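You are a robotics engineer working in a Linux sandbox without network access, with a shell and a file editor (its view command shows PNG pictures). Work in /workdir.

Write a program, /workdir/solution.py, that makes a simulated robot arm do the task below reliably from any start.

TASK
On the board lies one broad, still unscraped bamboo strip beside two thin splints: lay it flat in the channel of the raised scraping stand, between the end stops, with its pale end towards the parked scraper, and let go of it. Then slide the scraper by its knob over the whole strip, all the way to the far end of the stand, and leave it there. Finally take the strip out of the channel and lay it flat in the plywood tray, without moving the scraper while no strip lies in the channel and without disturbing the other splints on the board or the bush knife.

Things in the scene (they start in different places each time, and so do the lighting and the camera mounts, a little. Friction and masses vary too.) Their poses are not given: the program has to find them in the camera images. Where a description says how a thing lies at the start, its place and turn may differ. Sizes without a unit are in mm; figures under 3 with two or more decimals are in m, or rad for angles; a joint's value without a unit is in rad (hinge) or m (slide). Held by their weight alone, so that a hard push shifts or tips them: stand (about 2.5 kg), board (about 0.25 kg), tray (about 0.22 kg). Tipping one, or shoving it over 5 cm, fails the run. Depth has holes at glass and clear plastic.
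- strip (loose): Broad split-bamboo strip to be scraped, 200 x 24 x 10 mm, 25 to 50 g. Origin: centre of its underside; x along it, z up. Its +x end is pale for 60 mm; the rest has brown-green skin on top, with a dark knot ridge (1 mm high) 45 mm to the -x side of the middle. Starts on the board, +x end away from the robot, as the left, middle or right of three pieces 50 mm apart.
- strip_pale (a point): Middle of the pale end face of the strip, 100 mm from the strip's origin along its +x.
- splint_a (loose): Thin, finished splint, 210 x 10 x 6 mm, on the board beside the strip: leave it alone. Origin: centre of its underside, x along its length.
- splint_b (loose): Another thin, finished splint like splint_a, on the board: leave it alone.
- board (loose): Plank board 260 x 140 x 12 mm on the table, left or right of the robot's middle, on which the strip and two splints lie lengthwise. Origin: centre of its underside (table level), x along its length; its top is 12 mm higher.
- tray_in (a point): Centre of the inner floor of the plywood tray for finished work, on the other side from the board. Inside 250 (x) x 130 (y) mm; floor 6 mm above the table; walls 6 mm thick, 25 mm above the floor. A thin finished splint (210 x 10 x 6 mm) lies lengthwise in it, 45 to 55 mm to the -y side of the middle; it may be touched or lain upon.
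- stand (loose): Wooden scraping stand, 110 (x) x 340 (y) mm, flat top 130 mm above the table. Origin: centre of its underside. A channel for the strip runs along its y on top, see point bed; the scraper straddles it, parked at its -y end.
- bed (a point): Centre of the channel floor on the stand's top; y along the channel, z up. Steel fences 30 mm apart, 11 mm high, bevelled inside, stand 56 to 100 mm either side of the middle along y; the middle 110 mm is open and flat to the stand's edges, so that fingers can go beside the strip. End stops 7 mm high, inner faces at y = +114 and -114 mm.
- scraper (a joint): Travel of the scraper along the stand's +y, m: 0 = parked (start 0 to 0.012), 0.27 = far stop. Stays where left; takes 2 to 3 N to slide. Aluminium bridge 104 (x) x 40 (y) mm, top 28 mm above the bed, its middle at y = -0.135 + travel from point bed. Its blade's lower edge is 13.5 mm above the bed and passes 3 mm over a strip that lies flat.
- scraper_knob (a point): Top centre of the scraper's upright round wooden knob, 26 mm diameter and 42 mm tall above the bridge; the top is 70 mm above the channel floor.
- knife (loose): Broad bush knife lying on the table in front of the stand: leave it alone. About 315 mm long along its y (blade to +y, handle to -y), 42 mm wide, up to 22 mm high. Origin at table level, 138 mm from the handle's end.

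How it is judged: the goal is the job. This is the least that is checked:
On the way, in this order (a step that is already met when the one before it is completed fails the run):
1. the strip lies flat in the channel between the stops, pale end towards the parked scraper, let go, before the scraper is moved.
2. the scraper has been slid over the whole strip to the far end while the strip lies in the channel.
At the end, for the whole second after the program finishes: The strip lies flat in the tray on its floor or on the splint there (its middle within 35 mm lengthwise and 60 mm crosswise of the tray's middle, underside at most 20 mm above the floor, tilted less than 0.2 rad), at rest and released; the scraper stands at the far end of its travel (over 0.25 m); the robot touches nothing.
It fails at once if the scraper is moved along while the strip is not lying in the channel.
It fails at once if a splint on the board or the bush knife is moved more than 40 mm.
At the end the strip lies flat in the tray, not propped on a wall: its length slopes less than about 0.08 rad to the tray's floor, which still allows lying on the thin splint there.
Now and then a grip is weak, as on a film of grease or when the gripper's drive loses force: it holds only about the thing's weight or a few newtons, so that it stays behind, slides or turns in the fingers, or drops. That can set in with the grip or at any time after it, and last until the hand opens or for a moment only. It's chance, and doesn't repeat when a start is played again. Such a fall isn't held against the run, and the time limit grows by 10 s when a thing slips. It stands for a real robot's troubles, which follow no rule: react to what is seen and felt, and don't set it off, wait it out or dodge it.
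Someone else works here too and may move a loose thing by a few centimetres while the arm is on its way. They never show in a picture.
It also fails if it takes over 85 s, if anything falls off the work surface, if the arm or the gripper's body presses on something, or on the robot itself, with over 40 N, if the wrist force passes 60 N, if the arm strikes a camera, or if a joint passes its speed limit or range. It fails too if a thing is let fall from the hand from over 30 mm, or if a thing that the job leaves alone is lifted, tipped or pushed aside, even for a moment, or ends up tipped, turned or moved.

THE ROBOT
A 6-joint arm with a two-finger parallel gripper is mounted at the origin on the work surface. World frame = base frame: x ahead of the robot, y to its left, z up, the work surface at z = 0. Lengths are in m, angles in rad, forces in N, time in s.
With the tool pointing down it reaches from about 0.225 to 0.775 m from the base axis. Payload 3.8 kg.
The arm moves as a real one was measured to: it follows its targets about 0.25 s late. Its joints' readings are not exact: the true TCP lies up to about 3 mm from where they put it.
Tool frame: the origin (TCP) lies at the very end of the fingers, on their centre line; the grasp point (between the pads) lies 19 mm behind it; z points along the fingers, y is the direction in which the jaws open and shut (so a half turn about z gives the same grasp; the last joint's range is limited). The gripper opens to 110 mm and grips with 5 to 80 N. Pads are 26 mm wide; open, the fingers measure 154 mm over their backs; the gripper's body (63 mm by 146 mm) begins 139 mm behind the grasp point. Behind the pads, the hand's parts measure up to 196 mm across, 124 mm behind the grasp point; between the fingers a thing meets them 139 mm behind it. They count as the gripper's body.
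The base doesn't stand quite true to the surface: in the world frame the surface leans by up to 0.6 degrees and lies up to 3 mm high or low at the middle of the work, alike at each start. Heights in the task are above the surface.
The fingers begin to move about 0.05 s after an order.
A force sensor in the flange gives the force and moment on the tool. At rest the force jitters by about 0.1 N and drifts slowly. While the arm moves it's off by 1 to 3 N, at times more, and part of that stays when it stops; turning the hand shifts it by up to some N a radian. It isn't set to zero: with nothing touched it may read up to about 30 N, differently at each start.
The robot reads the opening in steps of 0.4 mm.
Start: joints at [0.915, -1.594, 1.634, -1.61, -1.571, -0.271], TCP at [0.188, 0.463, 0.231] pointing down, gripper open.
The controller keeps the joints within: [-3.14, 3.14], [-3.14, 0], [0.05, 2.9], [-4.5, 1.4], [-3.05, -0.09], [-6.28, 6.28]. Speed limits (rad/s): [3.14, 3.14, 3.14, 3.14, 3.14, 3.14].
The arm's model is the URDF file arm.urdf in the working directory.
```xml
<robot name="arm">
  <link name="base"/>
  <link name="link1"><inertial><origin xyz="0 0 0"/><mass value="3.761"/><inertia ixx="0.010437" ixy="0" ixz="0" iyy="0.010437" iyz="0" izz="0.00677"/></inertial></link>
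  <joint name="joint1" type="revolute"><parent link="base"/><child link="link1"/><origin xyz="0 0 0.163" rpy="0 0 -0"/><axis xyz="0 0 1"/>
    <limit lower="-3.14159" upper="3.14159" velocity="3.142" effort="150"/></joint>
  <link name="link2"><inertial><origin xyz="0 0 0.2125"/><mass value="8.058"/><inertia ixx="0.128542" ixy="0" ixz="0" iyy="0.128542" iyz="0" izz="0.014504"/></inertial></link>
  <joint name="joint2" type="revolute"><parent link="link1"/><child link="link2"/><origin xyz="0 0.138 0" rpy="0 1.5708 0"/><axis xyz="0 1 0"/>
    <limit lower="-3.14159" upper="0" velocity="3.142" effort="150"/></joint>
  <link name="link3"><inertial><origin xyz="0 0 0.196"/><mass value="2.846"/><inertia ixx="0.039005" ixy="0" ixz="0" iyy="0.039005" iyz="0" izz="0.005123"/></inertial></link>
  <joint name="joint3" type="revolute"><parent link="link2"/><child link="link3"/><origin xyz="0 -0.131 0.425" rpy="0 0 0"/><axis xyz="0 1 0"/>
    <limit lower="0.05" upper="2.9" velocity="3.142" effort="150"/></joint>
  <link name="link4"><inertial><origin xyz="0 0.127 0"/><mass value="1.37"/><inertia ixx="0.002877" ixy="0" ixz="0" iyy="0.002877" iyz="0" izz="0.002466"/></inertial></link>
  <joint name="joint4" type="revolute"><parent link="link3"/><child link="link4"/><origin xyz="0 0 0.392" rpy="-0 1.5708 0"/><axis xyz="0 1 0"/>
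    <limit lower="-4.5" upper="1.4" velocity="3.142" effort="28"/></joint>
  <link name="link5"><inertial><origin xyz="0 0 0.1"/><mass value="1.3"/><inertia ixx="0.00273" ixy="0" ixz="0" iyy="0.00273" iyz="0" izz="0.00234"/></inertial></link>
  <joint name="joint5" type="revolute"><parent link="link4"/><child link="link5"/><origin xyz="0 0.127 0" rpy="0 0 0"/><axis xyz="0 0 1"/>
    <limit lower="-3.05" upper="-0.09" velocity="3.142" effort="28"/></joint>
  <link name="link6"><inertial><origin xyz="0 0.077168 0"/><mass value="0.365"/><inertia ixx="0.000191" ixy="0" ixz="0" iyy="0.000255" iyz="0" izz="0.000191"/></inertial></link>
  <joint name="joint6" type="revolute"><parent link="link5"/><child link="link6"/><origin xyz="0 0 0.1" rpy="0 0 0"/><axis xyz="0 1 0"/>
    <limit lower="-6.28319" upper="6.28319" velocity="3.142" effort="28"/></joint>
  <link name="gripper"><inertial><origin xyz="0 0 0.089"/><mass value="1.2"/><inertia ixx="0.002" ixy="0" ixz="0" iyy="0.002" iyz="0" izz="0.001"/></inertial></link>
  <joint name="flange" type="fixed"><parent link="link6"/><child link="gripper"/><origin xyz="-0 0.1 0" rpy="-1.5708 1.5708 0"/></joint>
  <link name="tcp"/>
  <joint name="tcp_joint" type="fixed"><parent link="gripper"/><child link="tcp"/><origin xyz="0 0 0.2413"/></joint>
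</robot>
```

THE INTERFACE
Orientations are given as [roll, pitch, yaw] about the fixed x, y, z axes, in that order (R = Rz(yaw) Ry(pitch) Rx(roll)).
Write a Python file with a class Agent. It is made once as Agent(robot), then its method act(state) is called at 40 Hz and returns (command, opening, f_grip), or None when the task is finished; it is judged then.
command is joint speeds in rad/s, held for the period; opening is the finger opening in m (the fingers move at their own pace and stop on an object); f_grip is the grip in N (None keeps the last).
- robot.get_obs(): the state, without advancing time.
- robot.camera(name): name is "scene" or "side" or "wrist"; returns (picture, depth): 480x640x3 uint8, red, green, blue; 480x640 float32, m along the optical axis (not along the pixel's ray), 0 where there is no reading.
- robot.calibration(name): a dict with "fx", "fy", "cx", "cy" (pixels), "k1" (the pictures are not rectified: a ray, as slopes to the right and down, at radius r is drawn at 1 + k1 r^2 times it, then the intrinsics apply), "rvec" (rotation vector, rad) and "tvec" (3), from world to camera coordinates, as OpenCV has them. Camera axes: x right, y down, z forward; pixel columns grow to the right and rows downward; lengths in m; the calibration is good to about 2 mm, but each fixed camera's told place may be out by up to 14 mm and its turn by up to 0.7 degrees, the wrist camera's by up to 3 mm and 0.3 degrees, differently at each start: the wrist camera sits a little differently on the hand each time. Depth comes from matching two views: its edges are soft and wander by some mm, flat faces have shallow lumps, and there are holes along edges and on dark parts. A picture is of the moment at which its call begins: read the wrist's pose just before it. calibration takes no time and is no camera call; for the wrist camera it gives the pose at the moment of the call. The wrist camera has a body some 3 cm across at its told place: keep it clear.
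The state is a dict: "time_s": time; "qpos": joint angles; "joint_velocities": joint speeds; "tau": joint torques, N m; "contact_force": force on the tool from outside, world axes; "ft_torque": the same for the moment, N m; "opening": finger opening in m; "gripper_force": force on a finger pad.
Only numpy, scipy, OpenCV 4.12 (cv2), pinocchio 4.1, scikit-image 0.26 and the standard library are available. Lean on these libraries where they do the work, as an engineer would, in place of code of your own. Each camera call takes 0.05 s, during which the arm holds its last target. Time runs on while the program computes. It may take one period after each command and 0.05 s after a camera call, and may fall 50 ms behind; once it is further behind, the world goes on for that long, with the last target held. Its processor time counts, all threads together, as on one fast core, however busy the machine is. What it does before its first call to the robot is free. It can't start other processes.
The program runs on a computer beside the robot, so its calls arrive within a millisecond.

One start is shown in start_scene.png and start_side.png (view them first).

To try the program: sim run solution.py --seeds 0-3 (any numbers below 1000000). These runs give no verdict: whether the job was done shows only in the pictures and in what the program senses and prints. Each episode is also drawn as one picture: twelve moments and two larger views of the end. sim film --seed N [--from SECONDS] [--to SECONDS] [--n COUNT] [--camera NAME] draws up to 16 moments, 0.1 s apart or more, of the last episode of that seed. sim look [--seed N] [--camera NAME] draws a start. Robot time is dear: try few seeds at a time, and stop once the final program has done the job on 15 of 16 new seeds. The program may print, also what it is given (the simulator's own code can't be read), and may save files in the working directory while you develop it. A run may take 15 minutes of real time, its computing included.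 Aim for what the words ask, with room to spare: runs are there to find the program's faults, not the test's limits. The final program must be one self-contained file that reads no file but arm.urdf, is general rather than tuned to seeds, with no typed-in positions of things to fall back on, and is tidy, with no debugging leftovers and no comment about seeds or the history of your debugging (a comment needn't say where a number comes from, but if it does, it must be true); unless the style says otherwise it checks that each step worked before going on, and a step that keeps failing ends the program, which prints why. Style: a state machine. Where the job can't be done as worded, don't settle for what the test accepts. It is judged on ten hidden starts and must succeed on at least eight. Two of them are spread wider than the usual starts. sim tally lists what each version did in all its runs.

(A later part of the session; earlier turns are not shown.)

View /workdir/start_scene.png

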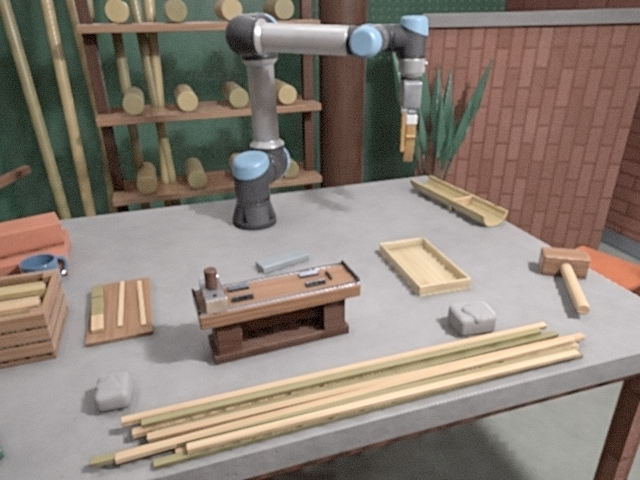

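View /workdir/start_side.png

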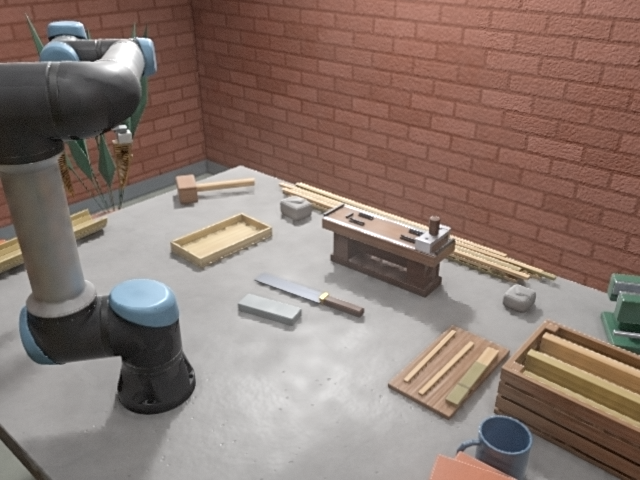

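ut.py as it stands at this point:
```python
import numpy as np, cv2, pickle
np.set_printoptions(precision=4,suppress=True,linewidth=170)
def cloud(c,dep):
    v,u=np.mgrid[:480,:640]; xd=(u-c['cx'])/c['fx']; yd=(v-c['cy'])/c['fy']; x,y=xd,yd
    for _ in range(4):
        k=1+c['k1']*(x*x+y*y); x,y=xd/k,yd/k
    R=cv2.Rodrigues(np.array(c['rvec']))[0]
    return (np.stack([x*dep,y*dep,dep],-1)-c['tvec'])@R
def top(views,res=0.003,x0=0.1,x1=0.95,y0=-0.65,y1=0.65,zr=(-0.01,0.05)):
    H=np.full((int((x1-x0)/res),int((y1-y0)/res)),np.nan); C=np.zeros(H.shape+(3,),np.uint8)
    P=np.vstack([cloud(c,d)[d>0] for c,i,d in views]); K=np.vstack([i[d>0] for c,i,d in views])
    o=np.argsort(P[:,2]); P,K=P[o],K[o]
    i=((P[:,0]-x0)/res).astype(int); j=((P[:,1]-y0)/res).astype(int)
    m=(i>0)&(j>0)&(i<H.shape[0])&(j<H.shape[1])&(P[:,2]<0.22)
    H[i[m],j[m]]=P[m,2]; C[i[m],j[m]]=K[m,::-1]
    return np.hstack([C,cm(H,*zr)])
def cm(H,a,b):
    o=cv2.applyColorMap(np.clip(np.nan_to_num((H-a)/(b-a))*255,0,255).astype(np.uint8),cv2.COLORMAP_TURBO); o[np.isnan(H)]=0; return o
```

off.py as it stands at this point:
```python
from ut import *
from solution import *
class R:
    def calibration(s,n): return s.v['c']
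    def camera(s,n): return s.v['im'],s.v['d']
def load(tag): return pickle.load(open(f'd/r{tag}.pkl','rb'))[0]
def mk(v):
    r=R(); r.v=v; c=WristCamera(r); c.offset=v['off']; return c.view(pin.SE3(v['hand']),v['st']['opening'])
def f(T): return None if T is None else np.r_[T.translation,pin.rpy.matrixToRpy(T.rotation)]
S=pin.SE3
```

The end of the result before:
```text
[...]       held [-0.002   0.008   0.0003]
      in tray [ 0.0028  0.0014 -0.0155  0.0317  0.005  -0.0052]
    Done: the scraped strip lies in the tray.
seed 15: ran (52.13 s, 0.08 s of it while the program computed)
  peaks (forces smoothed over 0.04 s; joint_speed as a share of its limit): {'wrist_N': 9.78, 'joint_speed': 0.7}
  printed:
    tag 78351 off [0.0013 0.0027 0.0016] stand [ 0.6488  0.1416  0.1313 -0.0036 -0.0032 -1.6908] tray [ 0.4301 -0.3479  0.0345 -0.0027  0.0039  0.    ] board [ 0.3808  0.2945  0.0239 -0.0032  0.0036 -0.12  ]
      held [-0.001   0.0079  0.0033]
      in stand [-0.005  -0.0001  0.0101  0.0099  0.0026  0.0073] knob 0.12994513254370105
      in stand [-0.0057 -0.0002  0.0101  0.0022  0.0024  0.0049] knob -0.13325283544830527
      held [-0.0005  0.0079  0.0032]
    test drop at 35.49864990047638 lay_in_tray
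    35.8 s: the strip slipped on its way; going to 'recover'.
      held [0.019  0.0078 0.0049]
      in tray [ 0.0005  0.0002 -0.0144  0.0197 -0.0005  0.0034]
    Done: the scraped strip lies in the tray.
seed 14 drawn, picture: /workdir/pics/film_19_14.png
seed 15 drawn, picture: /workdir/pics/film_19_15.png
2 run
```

```bash
cd /workdir; sim run devdrop.py --seeds 16-21 | cut -c1-150 | tee o.txt; cat > land.py <<'E'
from ut import *
import re,sys
ims=[]
for t in sys.argv[1:]+re.findall(r'tag (\d+)',open('o.txt').read()):
    try: V=pickle.load(open(f'd/r{t}.pkl','rb'))[0]
    except Exception: continue
    for i,v in enumerate(V):
        if v['tag']=='seek':
            im=v['im'][...,::-1].copy(); cv2.putText(im,f"{t} {i}",(5,470),0,0.9,(0,255,255),2); ims.append(im); break
while len(ims)%3: ims.append(ims[0]*0)
cv2.imwrite('m.png',np.vstack([np.hstack(ims[i:i+3]) for i in range(0,len(ims),3)]))
E
python3 land.py 94567 78351
```

View /workdir/m.png

```text
seed 16: ran (51.87 s, 0.09 s of it while the program computed)
  peaks (forces smoothed over 0.04 s; joint_speed as a share of its limit): {'wrist_N': 7.4, 'joint_speed': 0.8}; upsets: ['stand was moved 20 mm at 2
  printed:
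    tag 81316 off [-0.0011  0.0003  0.0009] stand [ 0.6544 -0.0676  0.1313 -0.0004 -0.0061 -1.6308] tray [ 0.4218 -0.2692  0.0337 -0.0058  0.0018  0.1
      held [-0.0005  0.0078  0.0009]
    test drop at 11.196073582045457 lay_in_channel
    11.5 s: the strip slipped on its way; going to 'recover'.
      held [-0.0005  0.0078  0.0011]
      in stand [-0.0038 -0.0003  0.01    0.0047  0.0027  0.0057] knob 0.1307879624808996
      in stand [-0.0033 -0.      0.0101 -0.0002  0.0026  0.0046] knob -0.13344934880433118
      held [0.     0.008  0.0033]
      in tray [ 0.0024 -0.0002 -0.015  -0.0016  0.0014 -0.0061]
    Done: the scraped strip lies in the tray.
seed 17: ran (40.22 s, 0.09 s of it while the program computed)
  peaks (forces smoothed over 0.04 s; joint_speed as a share of its limit): {'wrist_N': 6.69, 'joint_speed': 0.69}
  printed:
    tag 90257 off [0.0023 0.0005 0.0015] stand [ 0.5579 -0.0072  0.1322  0.0008 -0.0062 -1.5708] tray [ 0.5838 -0.3785  0.0356 -0.0058 -0.0023 -0.24  
      held [-0.001   0.0079  0.0022]
      in stand [-0.0052 -0.0007  0.01   -0.0048  0.0034  0.0052] knob 0.12859026095823506
      in stand [-0.0046 -0.0002  0.01   -0.0097  0.0006 -0.0025] knob -0.1332501352228801
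      held [-0.0005  0.0079  0.0023]
    test drop at 35.66421596763079 lay_in_tray
    35.9 s: the strip slipped on its way; going to 'recover'.
      in tray [ 0.0019 -0.0105 -0.0166 -0.0041  0.0009  0.0538]
    Done: the scraped strip lies in the tray.
seed 18: ran (36.38 s, 0.38 s of it while the program computed)
  peaks (forces smoothed over 0.04 s; joint_speed as a share of its limit): {'wrist_N': 2.28, 'joint_speed': 0.76}
  printed:
    tag 88345 off [-0.0012 -0.0004  0.0015] stand [ 0.5868  0.1331  0.1322  0.0011 -0.0042 -1.6908] tray [ 0.5762  0.39    0.0321 -0.0043 -0.      0.1
      held [-0.001   0.0078  0.0043]
    test drop at 11.569804685436747 lay_in_channel
    11.8 s: the strip slipped on its way; going to 'recover'.
    19.4 s: the strip is not where it was expected; going to 'seek'.
    23.6 s: the strip is not where it was expected; going to 'seek'.
    Stopped in state 'seek': the strip is nowhere to be seen.
seed 19: ran (51.57 s, 0.09 s of it while the program computed)
  peaks (forces smoothed over 0.04 s; joint_speed as a share of its limit): {'wrist_N': 8.25, 'joint_speed': 0.67}
  printed:
    tag 63450 off [-0.0002  0.0014 -0.0004] stand [ 0.6275 -0.0289  0.1342  0.0039 -0.0038 -1.5108] tray [ 0.4591 -0.2911  0.0354 -0.0031 -0.0045 -0.1
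      held [-0.0025  0.0077 -0.0002]
    test drop at 11.154786541265988 lay_in_channel
    11.4 s: the strip slipped on its way; going to 'recover'.
      held [-0.012   0.0075 -0.0015]
      in stand [-0.0047  0.0002  0.01    0.0188  0.0038 -0.0077] knob 0.12936614619668668
      in stand [-0.0044  0.0003  0.0101  0.0059  0.003  -0.0129] knob -0.13272688176896955
      held [-0.0015  0.0078 -0.0003]
      in tray [ 0.0023 -0.0003 -0.0146  0.0267  0.0009 -0.0031]
    Done: the scraped strip lies in the tray.
seed 20: ran (39.98 s, 0.07 s of it while the program computed)
  peaks (forces smoothed over 0.04 s; joint_speed as a share of its limit): {'wrist_N': 7.64, 'joint_speed': 0.71}; upsets: ['stand was moved 26 mm at
  printed:
    tag 6371 off [ 0.0009 -0.0002  0.0008] stand [ 0.6703 -0.0515  0.132  -0.0024 -0.0036 -1.5708] tray [ 0.4151  0.419   0.0319 -0.0037  0.0022 -0.06
      held [-0.0005  0.0078  0.0021]
      in stand [-0.0061 -0.0002  0.0101  0.0204  0.0048  0.0086] knob 0.1322840746632924
      in stand [-0.0073  0.0003  0.0101 -0.0046  0.0016  0.0047] knob -0.13404607327878926
      held [-0.0005  0.008   0.0048]
    test drop at 35.84105845217263 lay_in_tray
    36.1 s: the strip slipped on its way; going to 'recover'.
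      in tray [ 0.011  -0.003  -0.0157  0.0075  0.006  -0.0979]
    Done: the scraped strip lies in the tray.
seed 21: ran (52.53 s, 0.08 s of it while the program computed)
  peaks (forces smoothed over 0.04 s; joint_speed as a share of its limit): {'wrist_N': 7.77, 'joint_speed': 0.76}
  printed:
    tag 6018 off [ 0.0018 -0.0003  0.0008] stand [ 0.677   0.0475  0.1347  0.0021 -0.0079 -1.6308] tray [ 0.4121 -0.3837  0.0387 -0.0081  0.0003  0.24
      held [-0.001   0.0076  0.0019]
      in stand [-0.0057 -0.0007  0.01    0.0002  0.0041  0.0036] knob 0.13051341985011095
      in stand [-0.0071 -0.0001  0.01   -0.0024  0.0026  0.0005] knob -0.1333379225281811
      held [-0.0005  0.0078  0.0022]
    test drop at 34.89700563930195 lay_in_tray
    35.2 s: the strip slipped on its way; going to 'recover'.
    38.5 s: the strip is not where it was expected; going to 'seek'.
    42.6 s: the strip is not where it was expected; going to 'seek'.
    46.9 s: the strip is not where it was expected; going to 'seek'.
    Stopped in state 'inspect': the strip is not where it was expected, 4 times.
seed 16 drawn, picture: /workdir/pics/film_25_16.png
seed 17 drawn, picture: /workdir/pics/film_25_17.png
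seed 18 drawn, picture: /workdir/pics/film_25_18.png
seed 19 drawn, picture: /workdir/pics/film_25_19.png
seed 20 drawn, picture: /workdir/pics/film_25_20.png
seed 21 drawn, picture: /workdir/pics/film_25_21.png
6 run
```

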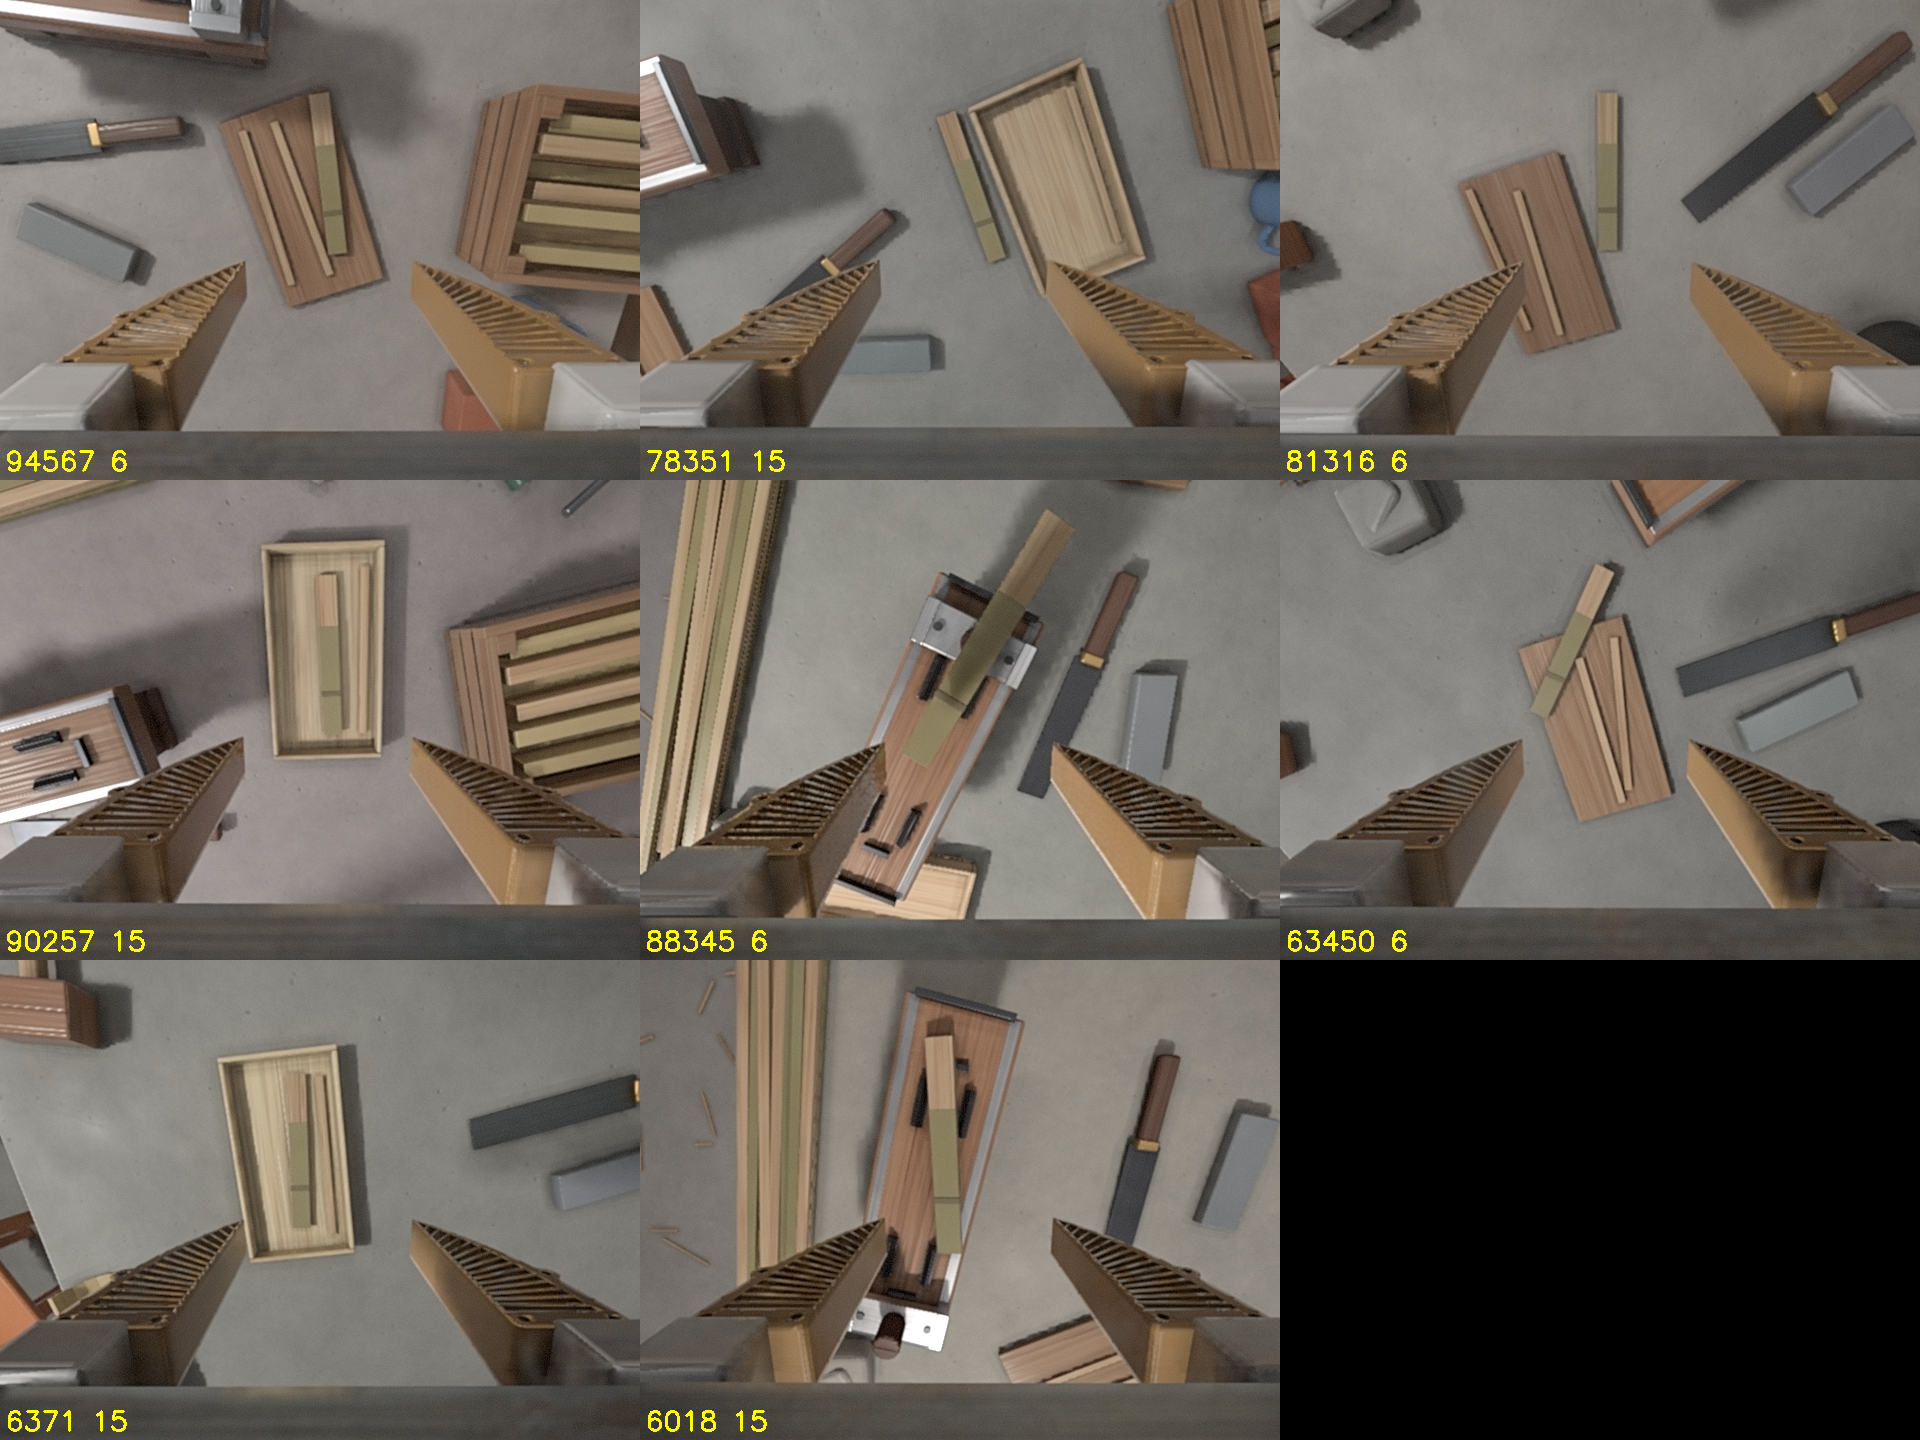

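```bash
cd /workdir; cat > t3.py <<'E'
from off import *
import sys,time
for t in sys.argv[1:]:
    V=load(t); tb=find_table(mk(V[1])); print(t)
    for i,v in enumerate(V):
        if v['tag']=='seek':
            w=mk(v); o=[]; t0=time.time()
            for h in (0.022,0.14,0.21):
                s,k=find_strip(w,level(w.hand*pose(.05),h),0.28)
                if s is not None: print('  ',i,h,f(s),k,fit_outline(w,s,STRIP_SIZE,-.004,.004,(.012,.005))[1].round(2),f(choose_grip(w,s))[[0,2]])
    print(time.time()-t0)
E
python3 t3.py 88345 6018 63450 78351 94567
```

```text
88345
   6 0.21 [ 0.5701  0.0084  0.2119  0.0097 -0.0019 -1.7814] True [1. 1. 1. 1.] [ 0.    -0.008]
   7 0.21 [ 0.5685  0.005   0.2122  0.0011  0.0029 -1.7883] True [0.   1.   1.   0.77] [ 0.    -0.008]
   8 0.21 [ 0.5711  0.007   0.2114 -0.0132 -0.0012  1.3658] False [1.   0.52 0.   0.51] [ 0.    -0.008]
   10 0.022 [ 0.4181 -0.1149  0.0264 -0.0052  0.0414  1.5753] False [1.   0.54 0.   0.51] [ 0.    -0.008]
   10 0.21 [0.5681 0.0076 0.2125 0.0334 0.0015 1.3613] False [1.   0.74 0.   0.7 ] [ 0.    -0.008]
   12 0.21 [ 0.5676  0.0067  0.2129 -0.0134  0.0043 -1.7818] False [1.   0.55 0.   0.53] [ 0.    -0.008]
   13 0.21 [ 0.5693  0.0069  0.2127 -0.0222  0.004  -1.7941] False [1.   0.48 0.   0.34] [ 0.    -0.008]
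   14 0.21 [ 0.5712  0.0072  0.2114 -0.001  -0.0001  1.3679] False [1.   0.52 0.   0.51] [ 0.    -0.008]
   15 0.21 [0.5693 0.0085 0.2122 0.0094 0.0033 1.3621] False [1.   0.52 0.   0.51] [ 0.    -0.008]
0.08531022071838379
6018
   15 0.14 [ 0.6689  0.0099  0.1479 -0.2242 -0.0354 -1.3827] True [1. 1. 1. 1.] [ 0.    -0.008]
   17 0.022 [ 0.4182 -0.1165  0.0282  0.0247  0.046   1.6007] False [1.   0.56 0.   0.53] [ 0.    -0.008]
   17 0.14 [0.6668 0.0116 0.1486 0.2551 0.0307 1.7705] False [1.   0.44 0.   0.37] [-0.01  -0.008]
   19 0.022 [ 0.4343  0.0714  0.0077 -0.7528 -0.0638 -1.5951] False [1.   0.28 0.   0.56] [-0.03  -0.008]
   21 0.022 [ 0.4199 -0.1169  0.0279  0.0281  0.0453  1.6169] False [1.   0.54 0.   0.56] [ 0.    -0.008]
   21 0.14 [ 0.6675  0.0104  0.1484 -0.2415 -0.0339 -1.3867] True [0.   0.81 1.   0.94] [ 0.    -0.005]
0.10650777816772461
63450
   6 0.022 [ 0.5246  0.2582  0.0239 -0.0051 -0.0023 -0.958 ] True [1.   1.   1.   0.99] [ 0.01  -0.008]
0.08142685890197754
78351
   15 0.022 [ 0.463  -0.2483  0.0134 -0.0126  0.0044 -0.0182] True [1. 1. 1. 1.] [-0.01  -0.005]
0.08552002906799316
94567
   6 0.022 [ 0.4684 -0.3546  0.0243 -0.0302 -0.0022  0.231 ] True [1. 1. 1. 1.] [ 0.    -0.008]
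0.08337020874023438
```

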